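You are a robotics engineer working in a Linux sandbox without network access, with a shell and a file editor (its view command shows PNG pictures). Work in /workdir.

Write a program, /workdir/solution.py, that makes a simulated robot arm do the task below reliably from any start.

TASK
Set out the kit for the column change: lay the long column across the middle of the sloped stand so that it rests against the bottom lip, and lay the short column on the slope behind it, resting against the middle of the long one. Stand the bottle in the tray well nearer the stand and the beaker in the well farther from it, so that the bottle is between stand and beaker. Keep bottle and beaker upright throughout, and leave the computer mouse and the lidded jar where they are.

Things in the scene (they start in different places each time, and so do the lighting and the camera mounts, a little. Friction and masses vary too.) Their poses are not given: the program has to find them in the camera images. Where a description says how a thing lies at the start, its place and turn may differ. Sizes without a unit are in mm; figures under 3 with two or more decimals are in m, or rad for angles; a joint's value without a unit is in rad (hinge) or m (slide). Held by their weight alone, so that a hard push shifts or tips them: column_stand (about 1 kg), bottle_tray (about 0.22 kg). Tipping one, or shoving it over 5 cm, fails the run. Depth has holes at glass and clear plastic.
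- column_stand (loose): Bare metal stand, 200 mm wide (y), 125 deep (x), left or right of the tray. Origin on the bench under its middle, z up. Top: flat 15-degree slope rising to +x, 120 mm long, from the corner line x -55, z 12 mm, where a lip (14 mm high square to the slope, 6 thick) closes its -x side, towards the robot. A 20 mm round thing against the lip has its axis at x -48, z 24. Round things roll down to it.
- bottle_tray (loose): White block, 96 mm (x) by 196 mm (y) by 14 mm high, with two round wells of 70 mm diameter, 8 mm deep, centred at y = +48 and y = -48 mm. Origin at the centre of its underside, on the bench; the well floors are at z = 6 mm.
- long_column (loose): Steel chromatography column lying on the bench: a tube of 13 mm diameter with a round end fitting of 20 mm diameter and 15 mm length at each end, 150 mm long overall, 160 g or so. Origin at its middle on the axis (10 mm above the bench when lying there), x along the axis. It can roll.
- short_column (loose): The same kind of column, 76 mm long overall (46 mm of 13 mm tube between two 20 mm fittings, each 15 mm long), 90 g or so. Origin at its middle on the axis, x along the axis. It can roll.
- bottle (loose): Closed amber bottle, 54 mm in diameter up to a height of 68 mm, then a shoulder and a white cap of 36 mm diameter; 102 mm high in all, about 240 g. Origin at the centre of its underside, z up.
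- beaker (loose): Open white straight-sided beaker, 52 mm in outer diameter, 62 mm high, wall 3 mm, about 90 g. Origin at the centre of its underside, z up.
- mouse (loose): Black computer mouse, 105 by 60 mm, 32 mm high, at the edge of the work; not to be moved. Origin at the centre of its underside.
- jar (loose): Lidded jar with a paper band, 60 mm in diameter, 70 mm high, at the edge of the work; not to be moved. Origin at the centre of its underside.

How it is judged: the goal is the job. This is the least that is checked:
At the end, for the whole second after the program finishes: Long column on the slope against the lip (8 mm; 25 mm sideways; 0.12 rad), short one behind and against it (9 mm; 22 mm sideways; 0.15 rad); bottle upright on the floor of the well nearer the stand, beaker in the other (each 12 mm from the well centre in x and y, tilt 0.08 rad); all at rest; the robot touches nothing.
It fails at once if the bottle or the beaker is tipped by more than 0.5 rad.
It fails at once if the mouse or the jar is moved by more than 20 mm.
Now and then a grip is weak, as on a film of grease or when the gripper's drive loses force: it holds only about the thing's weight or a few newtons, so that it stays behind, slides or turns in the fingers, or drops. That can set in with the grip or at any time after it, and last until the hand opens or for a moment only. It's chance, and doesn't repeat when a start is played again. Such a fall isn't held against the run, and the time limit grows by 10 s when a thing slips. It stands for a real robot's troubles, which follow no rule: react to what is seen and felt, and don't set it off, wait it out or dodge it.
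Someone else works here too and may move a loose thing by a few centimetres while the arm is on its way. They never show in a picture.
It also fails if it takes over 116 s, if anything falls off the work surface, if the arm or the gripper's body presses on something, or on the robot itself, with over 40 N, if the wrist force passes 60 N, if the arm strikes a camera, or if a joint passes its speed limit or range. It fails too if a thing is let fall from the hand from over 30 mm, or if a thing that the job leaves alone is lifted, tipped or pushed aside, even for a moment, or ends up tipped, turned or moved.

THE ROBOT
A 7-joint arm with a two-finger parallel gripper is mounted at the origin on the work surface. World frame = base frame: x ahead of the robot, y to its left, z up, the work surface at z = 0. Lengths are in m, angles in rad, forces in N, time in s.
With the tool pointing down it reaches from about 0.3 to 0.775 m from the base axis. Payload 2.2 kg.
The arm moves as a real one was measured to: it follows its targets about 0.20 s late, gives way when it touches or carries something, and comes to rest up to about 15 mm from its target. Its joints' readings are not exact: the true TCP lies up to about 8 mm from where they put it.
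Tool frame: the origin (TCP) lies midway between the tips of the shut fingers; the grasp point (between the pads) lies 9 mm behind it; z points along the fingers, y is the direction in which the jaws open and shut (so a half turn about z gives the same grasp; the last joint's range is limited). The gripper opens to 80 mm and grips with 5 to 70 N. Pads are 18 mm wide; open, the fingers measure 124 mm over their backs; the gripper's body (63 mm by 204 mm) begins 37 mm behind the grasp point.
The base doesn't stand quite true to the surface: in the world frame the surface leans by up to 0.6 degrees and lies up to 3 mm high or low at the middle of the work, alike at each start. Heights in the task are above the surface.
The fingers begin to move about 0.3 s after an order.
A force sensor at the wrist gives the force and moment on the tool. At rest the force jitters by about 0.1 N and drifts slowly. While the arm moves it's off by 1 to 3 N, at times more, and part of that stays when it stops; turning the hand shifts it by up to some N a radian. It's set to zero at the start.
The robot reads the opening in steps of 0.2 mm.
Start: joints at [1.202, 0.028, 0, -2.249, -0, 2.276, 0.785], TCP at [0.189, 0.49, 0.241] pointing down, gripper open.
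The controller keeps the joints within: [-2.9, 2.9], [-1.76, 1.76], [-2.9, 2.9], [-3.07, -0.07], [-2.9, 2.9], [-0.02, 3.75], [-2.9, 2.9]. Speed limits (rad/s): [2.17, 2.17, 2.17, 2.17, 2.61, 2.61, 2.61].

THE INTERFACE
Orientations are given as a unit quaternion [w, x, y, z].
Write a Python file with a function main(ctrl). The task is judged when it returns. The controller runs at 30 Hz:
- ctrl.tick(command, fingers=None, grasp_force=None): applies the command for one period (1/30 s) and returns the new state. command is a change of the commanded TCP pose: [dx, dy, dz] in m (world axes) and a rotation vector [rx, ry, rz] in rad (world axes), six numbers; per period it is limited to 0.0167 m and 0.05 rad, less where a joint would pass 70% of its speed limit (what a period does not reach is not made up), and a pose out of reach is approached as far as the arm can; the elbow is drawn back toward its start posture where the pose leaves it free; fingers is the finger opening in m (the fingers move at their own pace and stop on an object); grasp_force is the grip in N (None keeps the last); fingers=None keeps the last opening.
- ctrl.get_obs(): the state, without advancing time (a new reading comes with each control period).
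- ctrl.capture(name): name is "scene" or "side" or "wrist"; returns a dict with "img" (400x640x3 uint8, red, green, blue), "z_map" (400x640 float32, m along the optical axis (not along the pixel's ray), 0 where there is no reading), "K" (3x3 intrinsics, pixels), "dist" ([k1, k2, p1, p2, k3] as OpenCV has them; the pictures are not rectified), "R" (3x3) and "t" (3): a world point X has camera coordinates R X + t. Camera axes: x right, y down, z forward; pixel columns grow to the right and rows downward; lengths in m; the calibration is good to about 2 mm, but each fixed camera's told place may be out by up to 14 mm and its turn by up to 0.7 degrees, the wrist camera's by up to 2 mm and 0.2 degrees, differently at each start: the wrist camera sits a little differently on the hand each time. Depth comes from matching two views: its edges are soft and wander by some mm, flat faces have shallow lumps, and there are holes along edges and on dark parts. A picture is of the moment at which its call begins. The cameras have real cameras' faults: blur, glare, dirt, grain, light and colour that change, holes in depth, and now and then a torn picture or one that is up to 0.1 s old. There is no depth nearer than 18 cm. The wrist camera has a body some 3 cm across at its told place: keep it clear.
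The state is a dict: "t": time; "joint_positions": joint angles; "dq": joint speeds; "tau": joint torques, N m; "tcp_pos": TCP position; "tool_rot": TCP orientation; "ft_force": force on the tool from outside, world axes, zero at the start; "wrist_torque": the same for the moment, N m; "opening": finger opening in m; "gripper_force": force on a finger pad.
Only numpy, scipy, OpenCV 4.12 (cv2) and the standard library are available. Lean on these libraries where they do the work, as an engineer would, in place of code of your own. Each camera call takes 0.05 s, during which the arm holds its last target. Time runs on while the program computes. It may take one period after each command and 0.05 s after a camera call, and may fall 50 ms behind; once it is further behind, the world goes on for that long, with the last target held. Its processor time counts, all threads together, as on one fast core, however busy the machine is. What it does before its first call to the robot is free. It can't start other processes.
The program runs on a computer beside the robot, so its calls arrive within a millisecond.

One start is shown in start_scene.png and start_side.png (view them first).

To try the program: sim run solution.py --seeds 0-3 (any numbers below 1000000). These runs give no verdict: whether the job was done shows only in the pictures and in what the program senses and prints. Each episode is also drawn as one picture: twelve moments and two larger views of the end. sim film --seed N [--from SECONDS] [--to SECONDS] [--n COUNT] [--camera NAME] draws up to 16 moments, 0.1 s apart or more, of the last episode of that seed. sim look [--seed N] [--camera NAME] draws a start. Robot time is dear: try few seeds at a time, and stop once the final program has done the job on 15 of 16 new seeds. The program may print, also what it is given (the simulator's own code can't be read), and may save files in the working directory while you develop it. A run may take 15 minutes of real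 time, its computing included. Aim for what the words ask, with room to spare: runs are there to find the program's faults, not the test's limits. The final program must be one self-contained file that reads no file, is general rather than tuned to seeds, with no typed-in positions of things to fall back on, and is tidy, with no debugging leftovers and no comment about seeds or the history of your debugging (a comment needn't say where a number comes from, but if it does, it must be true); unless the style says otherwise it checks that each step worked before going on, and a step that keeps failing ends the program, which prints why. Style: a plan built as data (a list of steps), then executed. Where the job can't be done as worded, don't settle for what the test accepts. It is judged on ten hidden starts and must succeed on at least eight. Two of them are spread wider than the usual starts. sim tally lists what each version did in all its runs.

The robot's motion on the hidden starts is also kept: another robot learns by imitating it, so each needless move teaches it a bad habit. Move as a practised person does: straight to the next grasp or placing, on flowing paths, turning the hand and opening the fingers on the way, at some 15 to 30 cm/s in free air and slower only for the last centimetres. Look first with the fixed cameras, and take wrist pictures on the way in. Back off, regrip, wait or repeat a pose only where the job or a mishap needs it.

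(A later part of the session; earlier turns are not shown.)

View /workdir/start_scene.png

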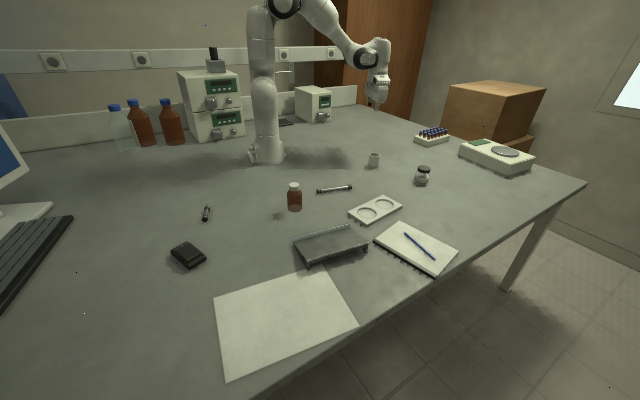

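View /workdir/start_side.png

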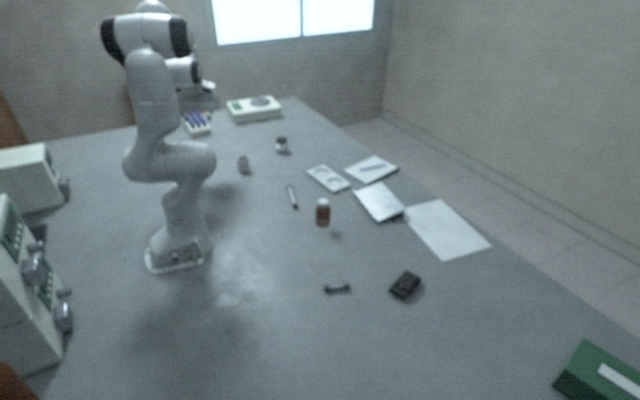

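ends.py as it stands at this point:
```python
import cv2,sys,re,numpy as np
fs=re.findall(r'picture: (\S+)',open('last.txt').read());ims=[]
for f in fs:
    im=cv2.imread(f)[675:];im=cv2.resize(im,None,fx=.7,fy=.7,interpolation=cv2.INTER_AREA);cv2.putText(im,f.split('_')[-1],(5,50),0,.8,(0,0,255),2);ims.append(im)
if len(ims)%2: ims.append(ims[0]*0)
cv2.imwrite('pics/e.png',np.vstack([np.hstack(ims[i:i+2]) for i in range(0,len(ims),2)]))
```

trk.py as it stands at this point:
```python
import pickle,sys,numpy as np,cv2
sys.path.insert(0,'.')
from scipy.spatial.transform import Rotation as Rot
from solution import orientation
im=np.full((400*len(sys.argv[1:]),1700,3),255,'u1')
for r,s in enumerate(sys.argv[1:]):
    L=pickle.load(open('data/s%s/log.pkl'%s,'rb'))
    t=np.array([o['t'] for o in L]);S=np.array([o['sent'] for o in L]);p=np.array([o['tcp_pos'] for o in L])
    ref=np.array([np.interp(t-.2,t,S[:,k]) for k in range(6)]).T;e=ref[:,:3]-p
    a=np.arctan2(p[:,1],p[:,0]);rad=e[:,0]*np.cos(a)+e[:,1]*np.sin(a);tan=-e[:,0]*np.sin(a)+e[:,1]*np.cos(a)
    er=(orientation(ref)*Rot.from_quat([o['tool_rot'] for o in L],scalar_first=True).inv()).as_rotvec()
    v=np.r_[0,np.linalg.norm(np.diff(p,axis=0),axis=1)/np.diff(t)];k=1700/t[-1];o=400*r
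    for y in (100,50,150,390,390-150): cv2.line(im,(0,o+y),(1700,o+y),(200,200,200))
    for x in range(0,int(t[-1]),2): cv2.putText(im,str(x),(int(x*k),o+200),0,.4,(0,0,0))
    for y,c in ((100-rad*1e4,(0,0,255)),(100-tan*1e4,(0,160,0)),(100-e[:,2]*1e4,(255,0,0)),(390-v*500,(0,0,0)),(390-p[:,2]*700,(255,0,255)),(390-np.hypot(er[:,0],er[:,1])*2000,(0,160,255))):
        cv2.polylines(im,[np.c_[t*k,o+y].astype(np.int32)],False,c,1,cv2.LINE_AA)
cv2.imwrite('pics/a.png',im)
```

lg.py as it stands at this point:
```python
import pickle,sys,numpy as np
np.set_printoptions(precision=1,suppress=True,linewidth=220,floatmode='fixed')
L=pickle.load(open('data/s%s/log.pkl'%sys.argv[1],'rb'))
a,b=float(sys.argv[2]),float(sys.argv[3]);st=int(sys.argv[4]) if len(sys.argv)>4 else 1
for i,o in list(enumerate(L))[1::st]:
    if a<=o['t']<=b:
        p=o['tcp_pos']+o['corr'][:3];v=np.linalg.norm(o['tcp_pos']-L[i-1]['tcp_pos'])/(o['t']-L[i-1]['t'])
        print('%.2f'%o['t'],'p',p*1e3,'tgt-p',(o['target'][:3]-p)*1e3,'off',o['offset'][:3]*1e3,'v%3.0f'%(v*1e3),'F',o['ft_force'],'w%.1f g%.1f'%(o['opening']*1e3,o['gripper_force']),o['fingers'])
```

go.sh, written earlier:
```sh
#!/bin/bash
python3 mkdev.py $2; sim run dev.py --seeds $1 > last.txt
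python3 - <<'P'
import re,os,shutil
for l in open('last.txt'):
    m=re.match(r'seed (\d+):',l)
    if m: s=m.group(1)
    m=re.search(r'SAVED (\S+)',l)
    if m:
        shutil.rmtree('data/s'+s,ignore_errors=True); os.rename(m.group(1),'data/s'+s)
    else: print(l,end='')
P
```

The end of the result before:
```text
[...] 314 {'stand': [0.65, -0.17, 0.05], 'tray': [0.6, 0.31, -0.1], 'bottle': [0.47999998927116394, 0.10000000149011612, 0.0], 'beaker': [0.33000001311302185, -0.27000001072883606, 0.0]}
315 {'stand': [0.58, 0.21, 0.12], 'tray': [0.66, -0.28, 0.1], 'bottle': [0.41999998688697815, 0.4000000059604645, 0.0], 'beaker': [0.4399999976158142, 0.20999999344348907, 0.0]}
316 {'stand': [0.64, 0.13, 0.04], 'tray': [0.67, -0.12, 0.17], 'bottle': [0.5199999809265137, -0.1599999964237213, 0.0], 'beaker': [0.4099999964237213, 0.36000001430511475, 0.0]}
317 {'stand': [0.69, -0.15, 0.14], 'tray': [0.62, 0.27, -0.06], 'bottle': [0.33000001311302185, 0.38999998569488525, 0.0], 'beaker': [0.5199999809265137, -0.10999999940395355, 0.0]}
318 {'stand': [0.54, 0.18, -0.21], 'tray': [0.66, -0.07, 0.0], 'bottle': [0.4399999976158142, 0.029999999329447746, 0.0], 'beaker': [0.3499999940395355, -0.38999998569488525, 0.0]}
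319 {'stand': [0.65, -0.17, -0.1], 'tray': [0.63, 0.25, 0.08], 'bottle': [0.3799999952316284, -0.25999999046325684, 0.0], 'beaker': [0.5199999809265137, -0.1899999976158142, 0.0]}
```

```bash
cd /workdir && ./go.sh 315 && python3 ends.py && python3 trk.py 315; python3 - <<'P'
import pickle,numpy as np
L=pickle.load(open('/workdir/data/s315/log.pkl','rb'))
r=np.array([np.hypot(*o['tcp_pos'][:2]) for o in L]);q=np.array([o['joint_positions'] for o in L])
print(r.max(),L[r.argmax()]['t'],q.min(0).round(2),q.max(0).round(2))
P
```

View /workdir/pics/e.png

```text
seed 315: ran (34.63 s, 0.47 s of it while the program computed)
  peaks (forces smoothed over 0.04 s; joint_speed as a share of its limit): {'wrist_N': 7.92, 'joint_speed': 0.45}
  printed:
    Done: all four things were seen in their places.
seed 315 drawn, picture: /workdir/pics/film_77_315.png
1 run
0.7468313127744963 9.175 [-0.67 -0.08 -0.33 -2.64 -0.39  2.21 -1.42] [ 1.2   0.96  0.21 -1.34  0.17  3.08  0.79]
```

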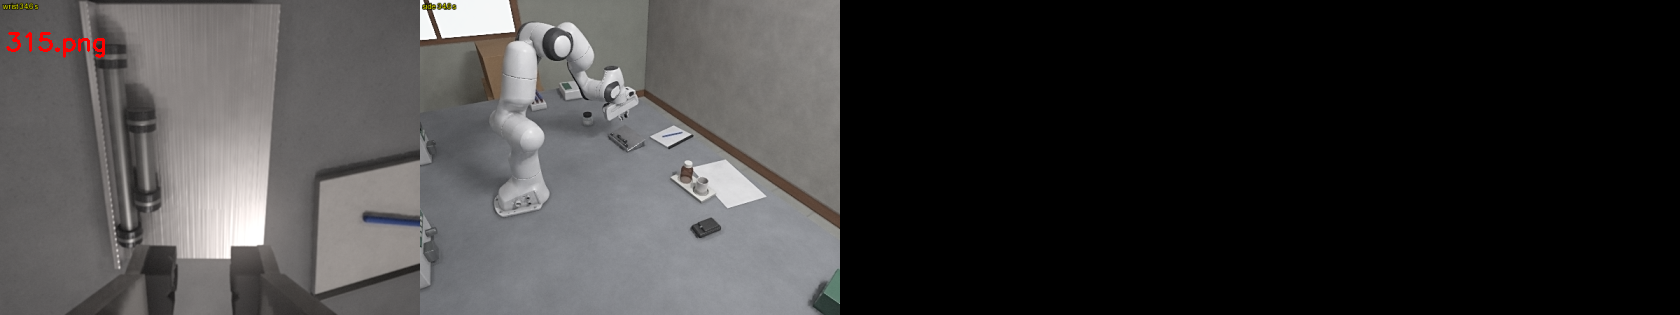

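```bash
cd /workdir && md5sum solution.py && sim run solution.py --seeds 400-403 > last.txt; grep -v drawn last.txt; python3 ends.py
```

View /workdir/pics/e.png

```text
eeb57830b198ede20c60df59b55822e5  solution.py
seed 400: ran (31.17 s, 0.47 s of it while the program computed)
  peaks (forces smoothed over 0.04 s; joint_speed as a share of its limit): {'wrist_N': 8.09, 'joint_speed': 0.42}
  printed:
    Done: all four things were seen in their places.
seed 401: ran (31.72 s, 0.44 s of it while the program computed)
  peaks (forces smoothed over 0.04 s; joint_speed as a share of its limit): {'wrist_N': 8.29, 'joint_speed': 0.45}; upsets: ['long_column was moved 19 mm at 7.5 s']
  printed:
    Done: all four things were seen in their places.
seed 402: ran (33.53 s, 0.47 s of it while the program computed)
  peaks (forces smoothed over 0.04 s; joint_speed as a share of its limit): {'wrist_N': 8.19, 'joint_speed': 0.44}; upsets: ['long_column was moved 20 mm at 8.9 s']
  printed:
    Done: all four things were seen in their places.
seed 403: ran (33.47 s, 0.45 s of it while the program computed)
  peaks (forces smoothed over 0.04 s; joint_speed as a share of its limit): {'wrist_N': 8.78, 'joint_speed': 0.42}; upsets: ['long_column was moved 28 mm at 7.7 s']
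  printed:
    Done: all four things were seen in their places.
4 run
```

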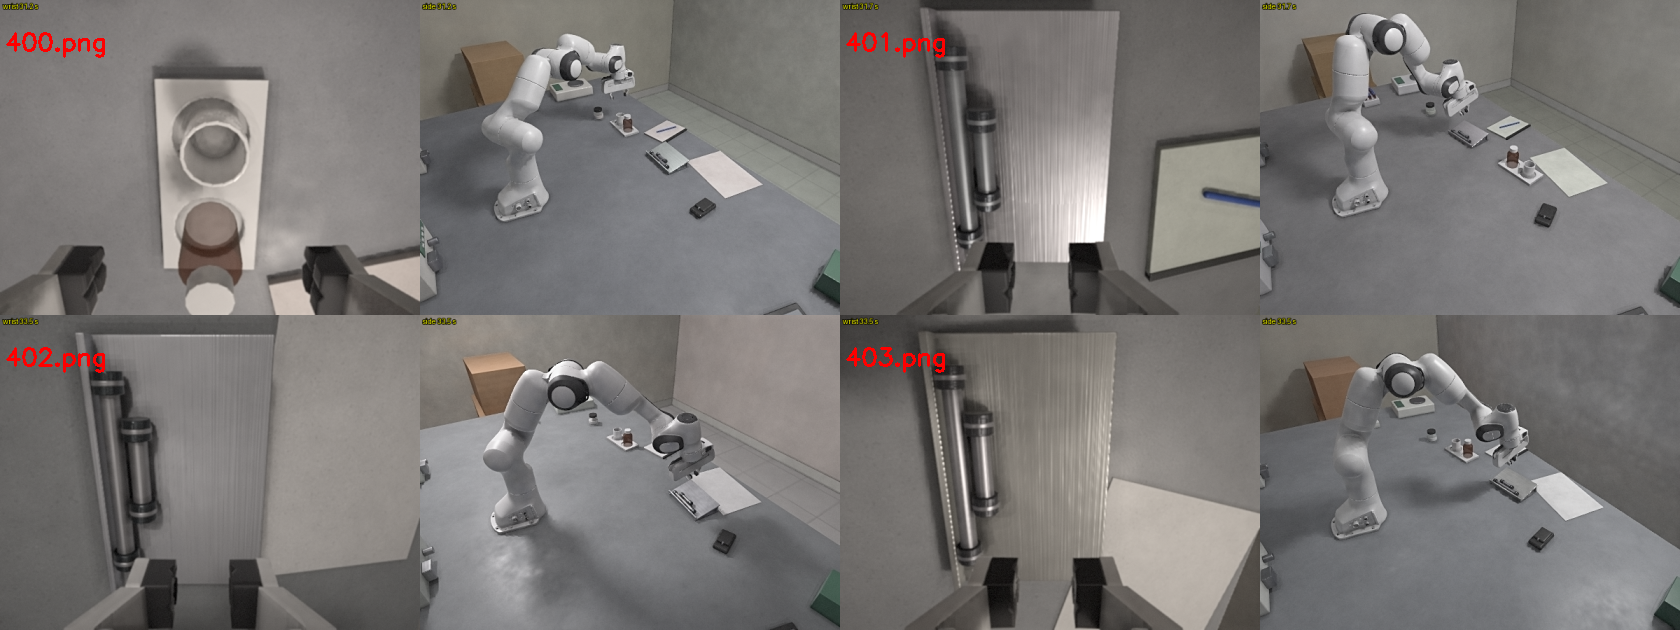

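```bash
cd /workdir && sim run solution.py --seeds 404-407 > last.txt; grep -v drawn last.txt; python3 ends.py
```

View /workdir/pics/e.png

```text
seed 404: ran (32.2 s, 0.43 s of it while the program computed)
  peaks (forces smoothed over 0.04 s; joint_speed as a share of its limit): {'wrist_N': 8.66, 'joint_speed': 0.48}; upsets: ['long_column was moved 27 mm at 10.6 s']
  printed:
    Done: all four things were seen in their places.
seed 405: ran (29.22 s, 0.45 s of it while the program computed)
  peaks (forces smoothed over 0.04 s; joint_speed as a share of its limit): {'wrist_N': 8.69, 'joint_speed': 0.42}
  printed:
    Done: all four things were seen in their places.
seed 406: ran (32.74 s, 0.47 s of it while the program computed)
  peaks (forces smoothed over 0.04 s; joint_speed as a share of its limit): {'wrist_N': 8.73, 'joint_speed': 0.38}
  printed:
    At 13.3 s, in 'place bottle': bottle: the way down is blocked
    Done: all four things were seen in their places.
seed 407: ran (30.24 s, 0.47 s of it while the program computed)
  peaks (forces smoothed over 0.04 s; joint_speed as a share of its limit): {'wrist_N': 8.82, 'joint_speed': 0.45}
  printed:
    Done: all four things were seen in their places.
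4 run
```

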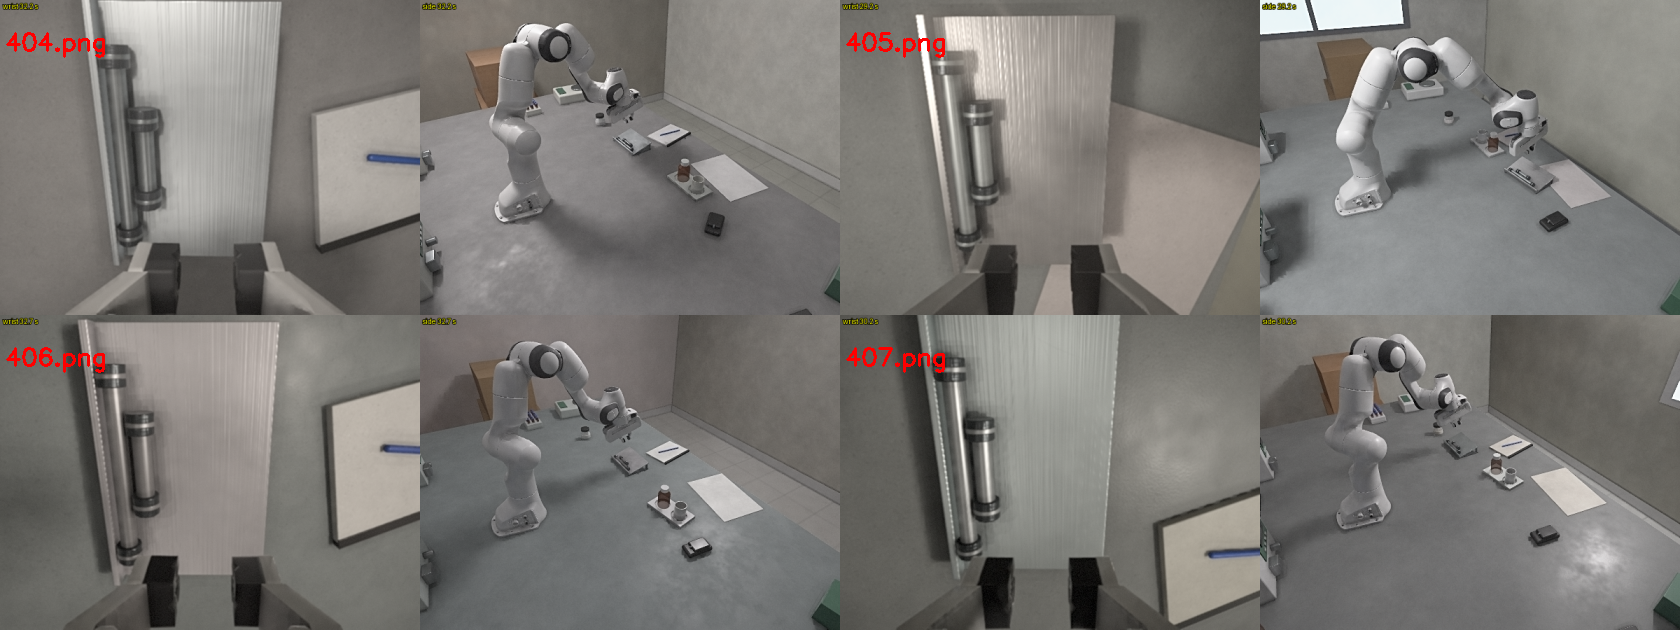

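```bash
cd /workdir && sim film --seed 406 --from 12.4 --to 15.4 --n 12 --camera side; ./go.sh 406; python3 lg.py 406 12.2 14.2
```

```text
picture: /workdir/pics/part_2_406.png
seed 406: ran (35.18 s, 0.45 s of it while the program computed)
  peaks (forces smoothed over 0.04 s; joint_speed as a share of its limit): {'wrist_N': 8.75, 'joint_speed': 0.38}
  printed:
    At 12.8 s, in 'place bottle': bottle: slipped out of the fingers
    Done: all four things were seen in their places.
seed 406 drawn, picture: /workdir/pics/film_86_406.png
1 run
12.22 p [ 421.1 -155.9   83.7] tgt-p [ 0.2 -0.3  3.8] off [ 0.3 -0.1 -1.4] v  0 F [-1.3  0.0  1.8] w35.2 g40.0 0.0
12.26 p [ 421.1 -155.9   83.6] tgt-p [ 0.2 -0.3  6.3] off [ 0.3 -0.1 -1.3] v  0 F [-1.5  0.1  1.9] w35.2 g40.0 0.0
12.29 p [ 421.1 -155.9   83.6] tgt-p [ 0.2 -0.3  8.9] off [ 0.3 -0.1 -1.2] v  0 F [-1.5  0.2  2.4] w35.2 g40.0 0.0
12.32 p [ 421.2 -155.9   83.6] tgt-p [ 0.2 -0.3 12.4] off [ 0.3 -0.1 -1.1] v  1 F [-1.2  0.3  2.3] w35.2 g40.0 0.0
12.36 p [ 421.2 -155.9   83.7] tgt-p [ 0.1 -0.3 15.8] off [ 0.3 -0.1 -1.0] v  1 F [-1.0 -0.0  1.2] w35.2 g40.0 0.0
12.39 p [ 421.2 -155.9   83.6] tgt-p [ 0.1 -0.3 20.3] off [ 0.3 -0.2 -0.9] v  1 F [-0.4 -0.2 -0.1] w35.6 g13.6 0.0
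12.43 p [ 421.2 -155.9   83.6] tgt-p [ 0.1 -0.3 25.1] off [ 0.3 -0.2 -0.8] v  0 F [-0.7 -0.2  0.4] w35.6 g9.4 0.0
12.46 p [ 421.2 -155.9   83.6] tgt-p [ 0.2 -0.3 30.6] off [ 0.3 -0.2 -0.7] v  1 F [-0.2 -0.2  0.3] w35.8 g8.6 0.0
12.49 p [ 421.0 -155.9   83.7] tgt-p [ 1.0 -0.9 37.0] off [ 0.3 -0.2 -0.7] v  6 F [-0.2 -0.4 -1.0] w35.8 g8.4 0.0
12.53 p [ 420.6 -155.8   83.9] tgt-p [ 2.9 -2.2 43.8] off [ 0.4 -0.3 -0.6] v 13 F [-0.6 -0.4 -2.0] w35.8 g8.3 0.0
12.56 p [ 420.2 -155.7   84.5] tgt-p [ 6.1 -4.6 50.3] off [ 0.4 -0.3 -0.5] v 21 F [-0.5  0.0 -1.4] w35.8 g8.3 0.0
12.59 p [ 420.0 -155.6   85.7] tgt-p [10.4 -7.8 55.7] off [ 0.5 -0.3 -0.5] v 37 F [-0.6 -0.1 -2.6] w35.8 g8.3 0.0
12.62 p [ 419.7 -155.5   87.6] tgt-p [ 19.4 -14.8  63.1] off [ 0.6 -0.4 -0.4] v 57 F [-0.6 -0.8 -3.0] w35.8 g8.3 0.0
12.71 p [ 420.0 -155.7   96.1] tgt-p [ 29.4 -21.9  61.8] off [ 0.7 -0.4 -0.3] v101 F [-0.4  1.4 -1.4] w35.6 g8.3 0.0
12.74 p [ 421.1 -156.2  101.1] tgt-p [ 34.4 -26.0  60.3] off [ 0.8 -0.5 -0.2] v152 F [-0.9 -0.6  0.3] w35.2 g8.3 0.0
12.78 p [ 422.7 -156.9  106.6] tgt-p [ 39.0 -29.9  57.8] off [ 0.8 -0.5 -0.2] v173 F [-1.4 -0.2 -0.7] w30.7 g0.0 0.0
12.81 p [ 425.0 -158.0  112.7] tgt-p [ 36.7 -28.8  65.6] off [ 0.8 -0.5 -0.1] v201 F [-3.0  0.3  1.0] w24.0 g0.0 0.0
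12.89 p [ 435.6 -163.8  131.7] tgt-p [ 26.1 -23.0  59.4] off [ 0.7 -0.5  0.0] v269 F [-2.8 -0.6  0.1] w7.5 g0.0 0.0
12.93 p [ 441.2 -167.2  139.8] tgt-p [ 20.4 -19.6  58.0] off [ 0.7 -0.5  0.1] v315 F [-0.6 -3.0  0.2] w3.8 g0.0 0.0
12.96 p [ 446.7 -170.8  147.5] tgt-p [ 15.0 -16.0  56.7] off [ 0.6 -0.4  0.1] v303 F [-1.2 -2.0 -0.2] w1.8 g0.0 0.0
12.99 p [ 451.7 -174.4  154.6] tgt-p [ 10.0 -12.4  59.7] off [ 0.4 -0.4  0.1] v281 F [-1.2 -0.6 -0.7] w1.0 g0.0 0.0
13.07 p [ 460.9 -182.3  171.0] tgt-p [ 0.8 -4.5 52.6] off [ 0.3 -0.5  0.1] v246 F [ 1.0 -0.8 -0.3] w0.4 g0.0 0.0
13.11 p [ 463.1 -184.7  177.4] tgt-p [-1.4 -2.2 51.1] off [ 0.0 -0.5  0.1] v216 F [ 1.0 -1.5  1.2] w0.4 g0.0 0.0
13.14 p [ 464.8 -186.5  183.6] tgt-p [-3.1 -0.3 49.5] off [-0.3 -0.5  0.0] v199 F [ 0.7 -1.2 -0.2] w0.4 g0.0 0.0
13.18 p [ 465.7 -187.8  189.5] tgt-p [-4.1  1.0 51.1] off [-0.5 -0.5 -0.0] v185 F [ 1.0 -0.7 -1.1] w0.4 g0.0 0.0
13.26 p [ 466.6 -189.4  204.4] tgt-p [-4.9  2.5 43.0] off [-0.8 -0.4 -0.0] v180 F [-0.4 -1.1  0.4] w0.4 g0.0 0.0
13.29 p [ 466.7 -189.5  210.3] tgt-p [-5.0  2.7 40.6] off [-1.2 -0.2 -0.1] v177 F [-0.0 -0.7  0.3] w0.4 g0.0 0.0
13.32 p [ 466.7 -189.5  215.9] tgt-p [-5.0  2.7 36.1] off [-1.6 -0.0 -0.1] v170 F [-0.3 -1.0 -0.1] w0.4 g0.0 0.0
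13.36 p [ 466.4 -189.4  221.3] tgt-p [-4.7  2.6 30.7] off [-1.9  0.2 -0.2] v161 F [ 0.9 -2.3 -0.6] w0.4 g0.0 0.0
13.39 p [ 466.0 -189.3  226.4] tgt-p [-4.3  2.5 25.6] off [-2.3  0.4 -0.2] v154 F [-0.4 -1.3  0.6] w0.4 g0.0 0.0
13.47 p [ 464.8 -188.8  238.0] tgt-p [-3.1  2.0 14.0] off [-2.6  0.6 -0.2] v141 F [-0.6 -1.3  0.6] w0.4 g0.0 0.0
13.51 p [ 464.3 -188.6  242.1] tgt-p [-2.6  1.8  9.9] off [-2.8  0.7 -0.3] v122 F [-0.7 -1.3  0.1] w0.4 g0.0 0.0
13.54 p [ 463.9 -188.5  245.5] tgt-p [-2.2  1.7  6.5] off [-3.0  0.9 -0.4] v104 F [-0.0 -0.9  0.9] w0.4 g0.0 0.0
13.57 p [ 463.4 -188.3  248.3] tgt-p [-1.7  1.5  3.7] off [-3.2  1.0 -0.6] v 84 F [ 1.0 -0.6  0.9] w0.4 g0.0 0.0
13.66 p [ 462.4 -187.9  252.1] tgt-p [-0.8  1.1 -0.1] off [-3.3  1.1 -0.6] v 48 F [-0.9 -1.3  0.8] w0.4 g0.0 0.0
13.69 p [ 462.2 -187.8  252.7] tgt-p [-0.5  1.0 -0.7] off [-3.4  1.2 -0.6] v 18 F [-0.9 -0.5  0.2] w0.4 g0.0 0.0
13.78 p [ 461.7 -187.6  252.7] tgt-p [-0.1  0.8 -0.7] off [-3.4  1.2 -0.7] v  6 F [-0.9 -0.6 -0.3] w0.4 g0.0 0.0
13.81 p [ 461.6 -187.6  252.6] tgt-p [ 0.0  0.8 -0.6] off [-3.4  1.3 -0.8] v  4 F [-1.1 -0.5 -0.1] w0.4 g0.0 0.0
13.84 p [ 461.5 -187.5  252.6] tgt-p [ 0.2  0.7 -0.6] off [-3.4  1.3 -0.8] v  4 F [-0.7 -0.5  0.2] w0.4 g0.0 0.0
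13.88 p [ 461.4 -187.5  252.5] tgt-p [ 0.2  0.7 -0.5] off [-3.4  1.4 -0.8] v  3 F [-0.9 -0.6 -0.1] w0.4 g0.0 0.0
13.91 p [ 461.3 -187.5  252.5] tgt-p [ 0.3  0.6 -0.5] off [-3.4  1.4 -0.9] v  3 F [-0.9 -0.6 -0.1] w0.4 g0.0 0.0
13.94 p [ 461.3 -187.4  252.5] tgt-p [ 0.4  0.6 -0.5] off [-3.4  1.5 -0.9] v  3 F [-0.8 -0.7  0.2] w0.4 g0.0 0.0
13.97 p [ 461.1 -187.4  252.4] tgt-p [ 0.5  0.6 -0.4] off [-3.3  1.5 -0.9] v  4 F [-0.7 -0.5  0.2] w0.4 g0.0 0.0
14.01 p [ 461.0 -187.3  252.4] tgt-p [ 0.6  0.5 -0.4] off [-3.3  1.6 -1.0] v  4 F [-0.7 -0.4  0.3] w0.4 g0.0 0.0
14.09 p [ 460.8 -187.1  252.2] tgt-p [-3.2  3.6 -1.8] off [-3.2  1.6 -1.0] v  4 F [-0.6 -0.5  0.1] w0.4 g0.0 0.072
14.12 p [ 460.7 -187.1  252.2] tgt-p [-5.5  5.3 -2.7] off [-3.2  1.6 -1.0] v  3 F [-0.9 -0.5  0.3] w0.4 g0.0 0.072
14.16 p [ 460.6 -187.0  252.2] tgt-p [-8.0  7.3 -3.6] off [-3.1  1.7 -1.0] v  3 F [-0.8 -0.5  0.7] w0.4 g0.0 0.072
14.19 p [ 460.5 -186.9  252.1] tgt-p [-11.0   9.6  -4.7] off [-3.0  1.7 -1.0] v  4 F [-0.8 -0.4  0.5] w0.4 g0.0 0.072
```

View /workdir/pics/part_2_406.png

```bash
cd /workdir && cat > t10.py <<'P'
import pickle,glob,numpy as np
for d in sorted(glob.glob('data/s[0-9]*')):
    try: L=pickle.load(open(d+'/log.pkl','rb'))
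    except Exception: continue
    t=np.array([o['t'] for o in L]);p=np.array([o['tcp_pos'] for o in L]);sz=np.array([o['sent'][2] for o in L]);F=np.array([o['ft_force'][2] for o in L])
    s0=np.interp(t-0.2,t,sz); last=-9
    for i in range(18,len(L)):
        still=p[i-3,2]-p[i,2]<0.001; pressing=s0[i]<p[i,2]-0.005
        if still and pressing:
            v=np.hypot(*(p[i]-p[i-1])[:2])*30
            down=L[i]['target'][2]<sz[i]+1e-4
            if down and t[i]-last>0.25:
                print(d[5:],'t %.2f z %.0f lead %.0f vxy %.0f dz3 %.1f fall10 %.0f push %.1f'%(t[i],p[i,2]*1e3,(p[i,2]-s0[i])*1e3,v*1e3,(p[i-3,2]-p[i,2])*1e3,(p[i-12,2]-p[i,2])*1e3,F[i-1:i+1].mean()-np.median(F[i-17:i-11])),L[i]['held']); last=t[i]
P
python3 t10.py
```

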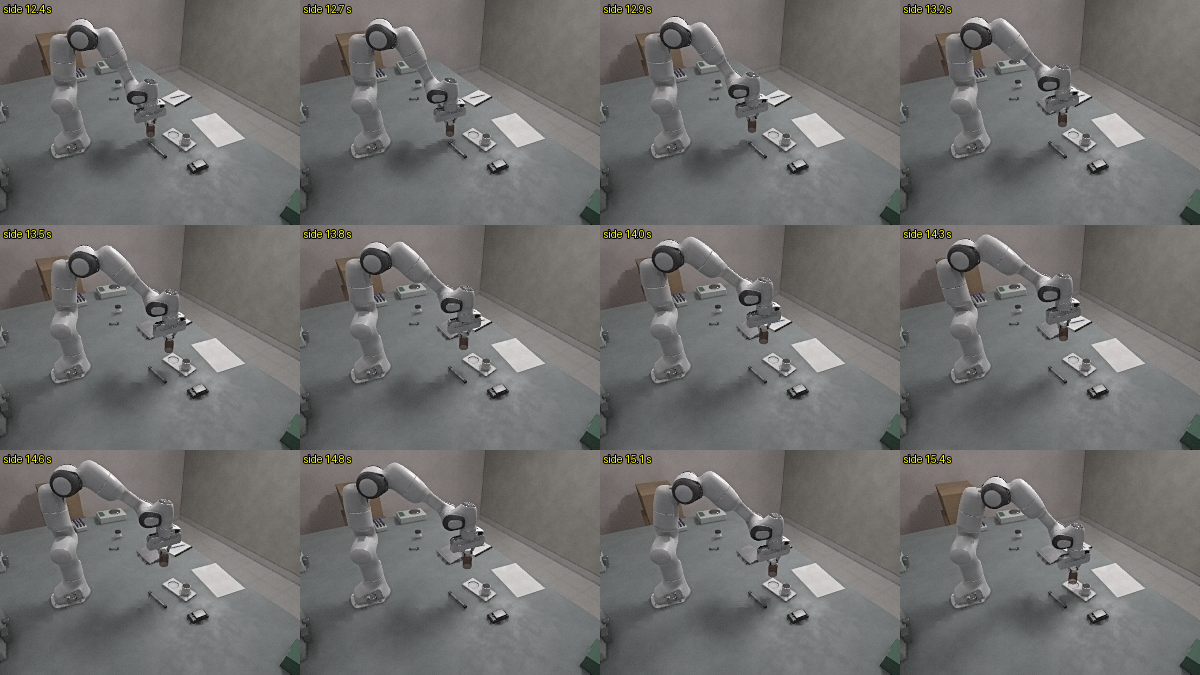

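```text
s100 t 3.74 z 214 lead 5 vxy 248 dz3 -1.9 fall10 4 push -0.4 None
s100 t 6.96 z 106 lead 5 vxy 500 dz3 -22.2 fall10 -73 push 2.4 beaker
s100 t 7.24 z 116 lead 7 vxy 199 dz3 0.6 fall10 -46 push 1.8 beaker
s100 t 13.82 z 242 lead 7 vxy 50 dz3 -22.9 fall10 -102 push 0.9 None
s100 t 19.31 z 95 lead 5 vxy 4 dz3 -0.0 fall10 12 push 1.2 bottle
s100 t 25.71 z 28 lead 5 vxy 3 dz3 -0.1 fall10 9 push 2.9 long
s100 t 32.11 z 33 lead 5 vxy 10 dz3 -0.1 fall10 12 push 2.3 short
s101 t 10.82 z 190 lead 5 vxy 216 dz3 -17.8 fall10 -105 push 1.7 beaker
s101 t 15.71 z 174 lead 5 vxy 245 dz3 -0.2 fall10 2 push -0.5 None
s101 t 25.68 z 140 lead 5 vxy 207 dz3 -12.4 fall10 -94 push -0.2 short
s101 t 27.06 z 35 lead 5 vxy 3 dz3 -0.1 fall10 9 push 3.3 short
s102 t 5.88 z 149 lead 5 vxy 185 dz3 -4.2 fall10 -92 push 2.6 long
s102 t 7.13 z 27 lead 6 vxy 5 dz3 -0.1 fall10 11 push 4.9 long
s102 t 12.80 z 118 lead 8 vxy 610 dz3 -0.8 fall10 -16 push 0.7 beaker
s102 t 14.17 z 36 lead 5 vxy 5 dz3 0.1 fall10 12 push 2.1 beaker
s102 t 22.30 z 189 lead 5 vxy 120 dz3 -36.8 fall10 -97 push 1.5 None
s102 t 28.52 z 30 lead 5 vxy 3 dz3 -0.0 fall10 9 push 2.3 short
s103 t 14.08 z 198 lead 5 vxy 243 dz3 -6.3 fall10 -15 push -1.3 bottle
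s103 t 14.38 z 200 lead 6 vxy 609 dz3 0.9 fall10 -13 push 2.0 bottle
s103 t 17.07 z 195 lead 7 vxy 96 dz3 -38.9 fall10 -98 push 0.5 None
s103 t 23.05 z 39 lead 5 vxy 1 dz3 0.1 fall10 12 push 2.1 beaker
s103 t 29.22 z 140 lead 6 vxy 632 dz3 -7.2 fall10 -14 push -0.5 short
s103 t 29.50 z 147 lead 10 vxy 640 dz3 -1.7 fall10 -15 push 0.3 short
s103 t 31.75 z 35 lead 5 vxy 6 dz3 0.1 fall10 11 push 2.7 short
s104 t 5.61 z 148 lead 5 vxy 230 dz3 -3.7 fall10 -11 push -1.4 bottle
s104 t 5.88 z 150 lead 7 vxy 613 dz3 -0.1 fall10 -13 push 1.4 bottle
s104 t 8.32 z 200 lead 5 vxy 138 dz3 -37.6 fall10 -105 push 1.7 None
s104 t 26.26 z 140 lead 5 vxy 170 dz3 -0.9 fall10 -78 push 1.2 short
s105 t 2.53 z 219 lead 6 vxy 619 dz3 -0.4 fall10 5 push 1.5 None
s105 t 6.22 z 112 lead 5 vxy 635 dz3 -3.8 fall10 -13 push -0.2 beaker
s105 t 9.60 z 176 lead 5 vxy 179 dz3 -27.8 fall10 -118 push 1.8 None
s105 t 15.42 z 29 lead 5 vxy 3 dz3 -0.1 fall10 8 push 3.6 long
s105 t 21.38 z 148 lead 5 vxy 235 dz3 -2.9 fall10 -8 push 2.7 bottle
s105 t 21.67 z 149 lead 6 vxy 238 dz3 0.6 fall10 -9 push 0.4 bottle
s105 t 23.70 z 100 lead 5 vxy 5 dz3 -0.1 fall10 22 push 4.4 bottle
s105 t 24.75 z 201 lead 5 vxy 133 dz3 -36.9 fall10 -102 push 0.4 None
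s105 t 30.00 z 143 lead 6 vxy 252 dz3 -6.3 fall10 -13 push -0.9 short
s105 t 30.28 z 149 lead 9 vxy 253 dz3 -1.4 fall10 -13 push 0.3 short
s105 t 32.28 z 34 lead 5 vxy 3 dz3 -0.1 fall10 8 push 3.4 short
s106 t 5.47 z 108 lead 6 vxy 213 dz3 -19.7 fall10 -73 push -0.9 beaker
s106 t 13.81 z 29 lead 5 vxy 5 dz3 -0.1 fall10 4 push 1.8 long
s106 t 19.39 z 164 lead 6 vxy 605 dz3 -3.7 fall10 -10 push -0.1 bottle
s106 t 21.89 z 186 lead 5 vxy 121 dz3 -39.0 fall10 -89 push 0.5 None
s106 t 26.86 z 35 lead 5 vxy 5 dz3 -0.2 fall10 9 push 3.4 short
s107 t 3.08 z 213 lead 6 vxy 634 dz3 -0.1 fall10 6 push -0.1 None
s107 t 13.95 z 141 lead 5 vxy 610 dz3 -6.1 fall10 -17 push -0.5 long
s107 t 14.23 z 145 lead 5 vxy 244 dz3 -0.4 fall10 -15 push -0.1 long
s107 t 15.68 z 27 lead 5 vxy 1 dz3 -0.1 fall10 10 push 3.0 long
s107 t 23.78 z 196 lead 9 vxy 99 dz3 -38.9 fall10 -100 push 1.2 None
s107 t 30.52 z 31 lead 5 vxy 2 dz3 -0.1 fall10 9 push 3.9 short
s315 t 6.11 z 110 lead 5 vxy 635 dz3 -2.7 fall10 -15 push -0.0 beaker
s315 t 14.01 z 140 lead 5 vxy 244 dz3 -5.1 fall10 -18 push -0.4 long
s315 t 15.76 z 27 lead 5 vxy 1 dz3 -0.0 fall10 9 push 3.0 long
s315 t 24.76 z 191 lead 8 vxy 193 dz3 -39.5 fall10 -93 push -0.2 None
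s315 t 25.04 z 219 lead 6 vxy 250 dz3 -0.8 fall10 -97 push 3.6 None
s315 t 29.98 z 144 lead 6 vxy 605 dz3 -5.1 fall10 -13 push -0.7 short
s315 t 30.26 z 150 lead 9 vxy 242 dz3 -0.6 fall10 -13 push -1.4 short
s315 t 31.86 z 32 lead 5 vxy 2 dz3 -0.1 fall10 11 push 2.8 short
s406 t 17.38 z 172 lead 7 vxy 543 dz3 -17.4 fall10 -85 push 1.7 bottle
s406 t 23.91 z 148 lead 6 vxy 254 dz3 -6.4 fall10 -13 push -1.4 long
s406 t 24.24 z 151 lead 8 vxy 653 dz3 0.9 fall10 -12 push 3.0 long
s406 t 25.61 z 26 lead 5 vxy 3 dz3 0.0 fall10 11 push 2.6 long
s406 t 32.34 z 31 lead 6 vxy 3 dz3 -0.2 fall10 14 push 3.5 short
```

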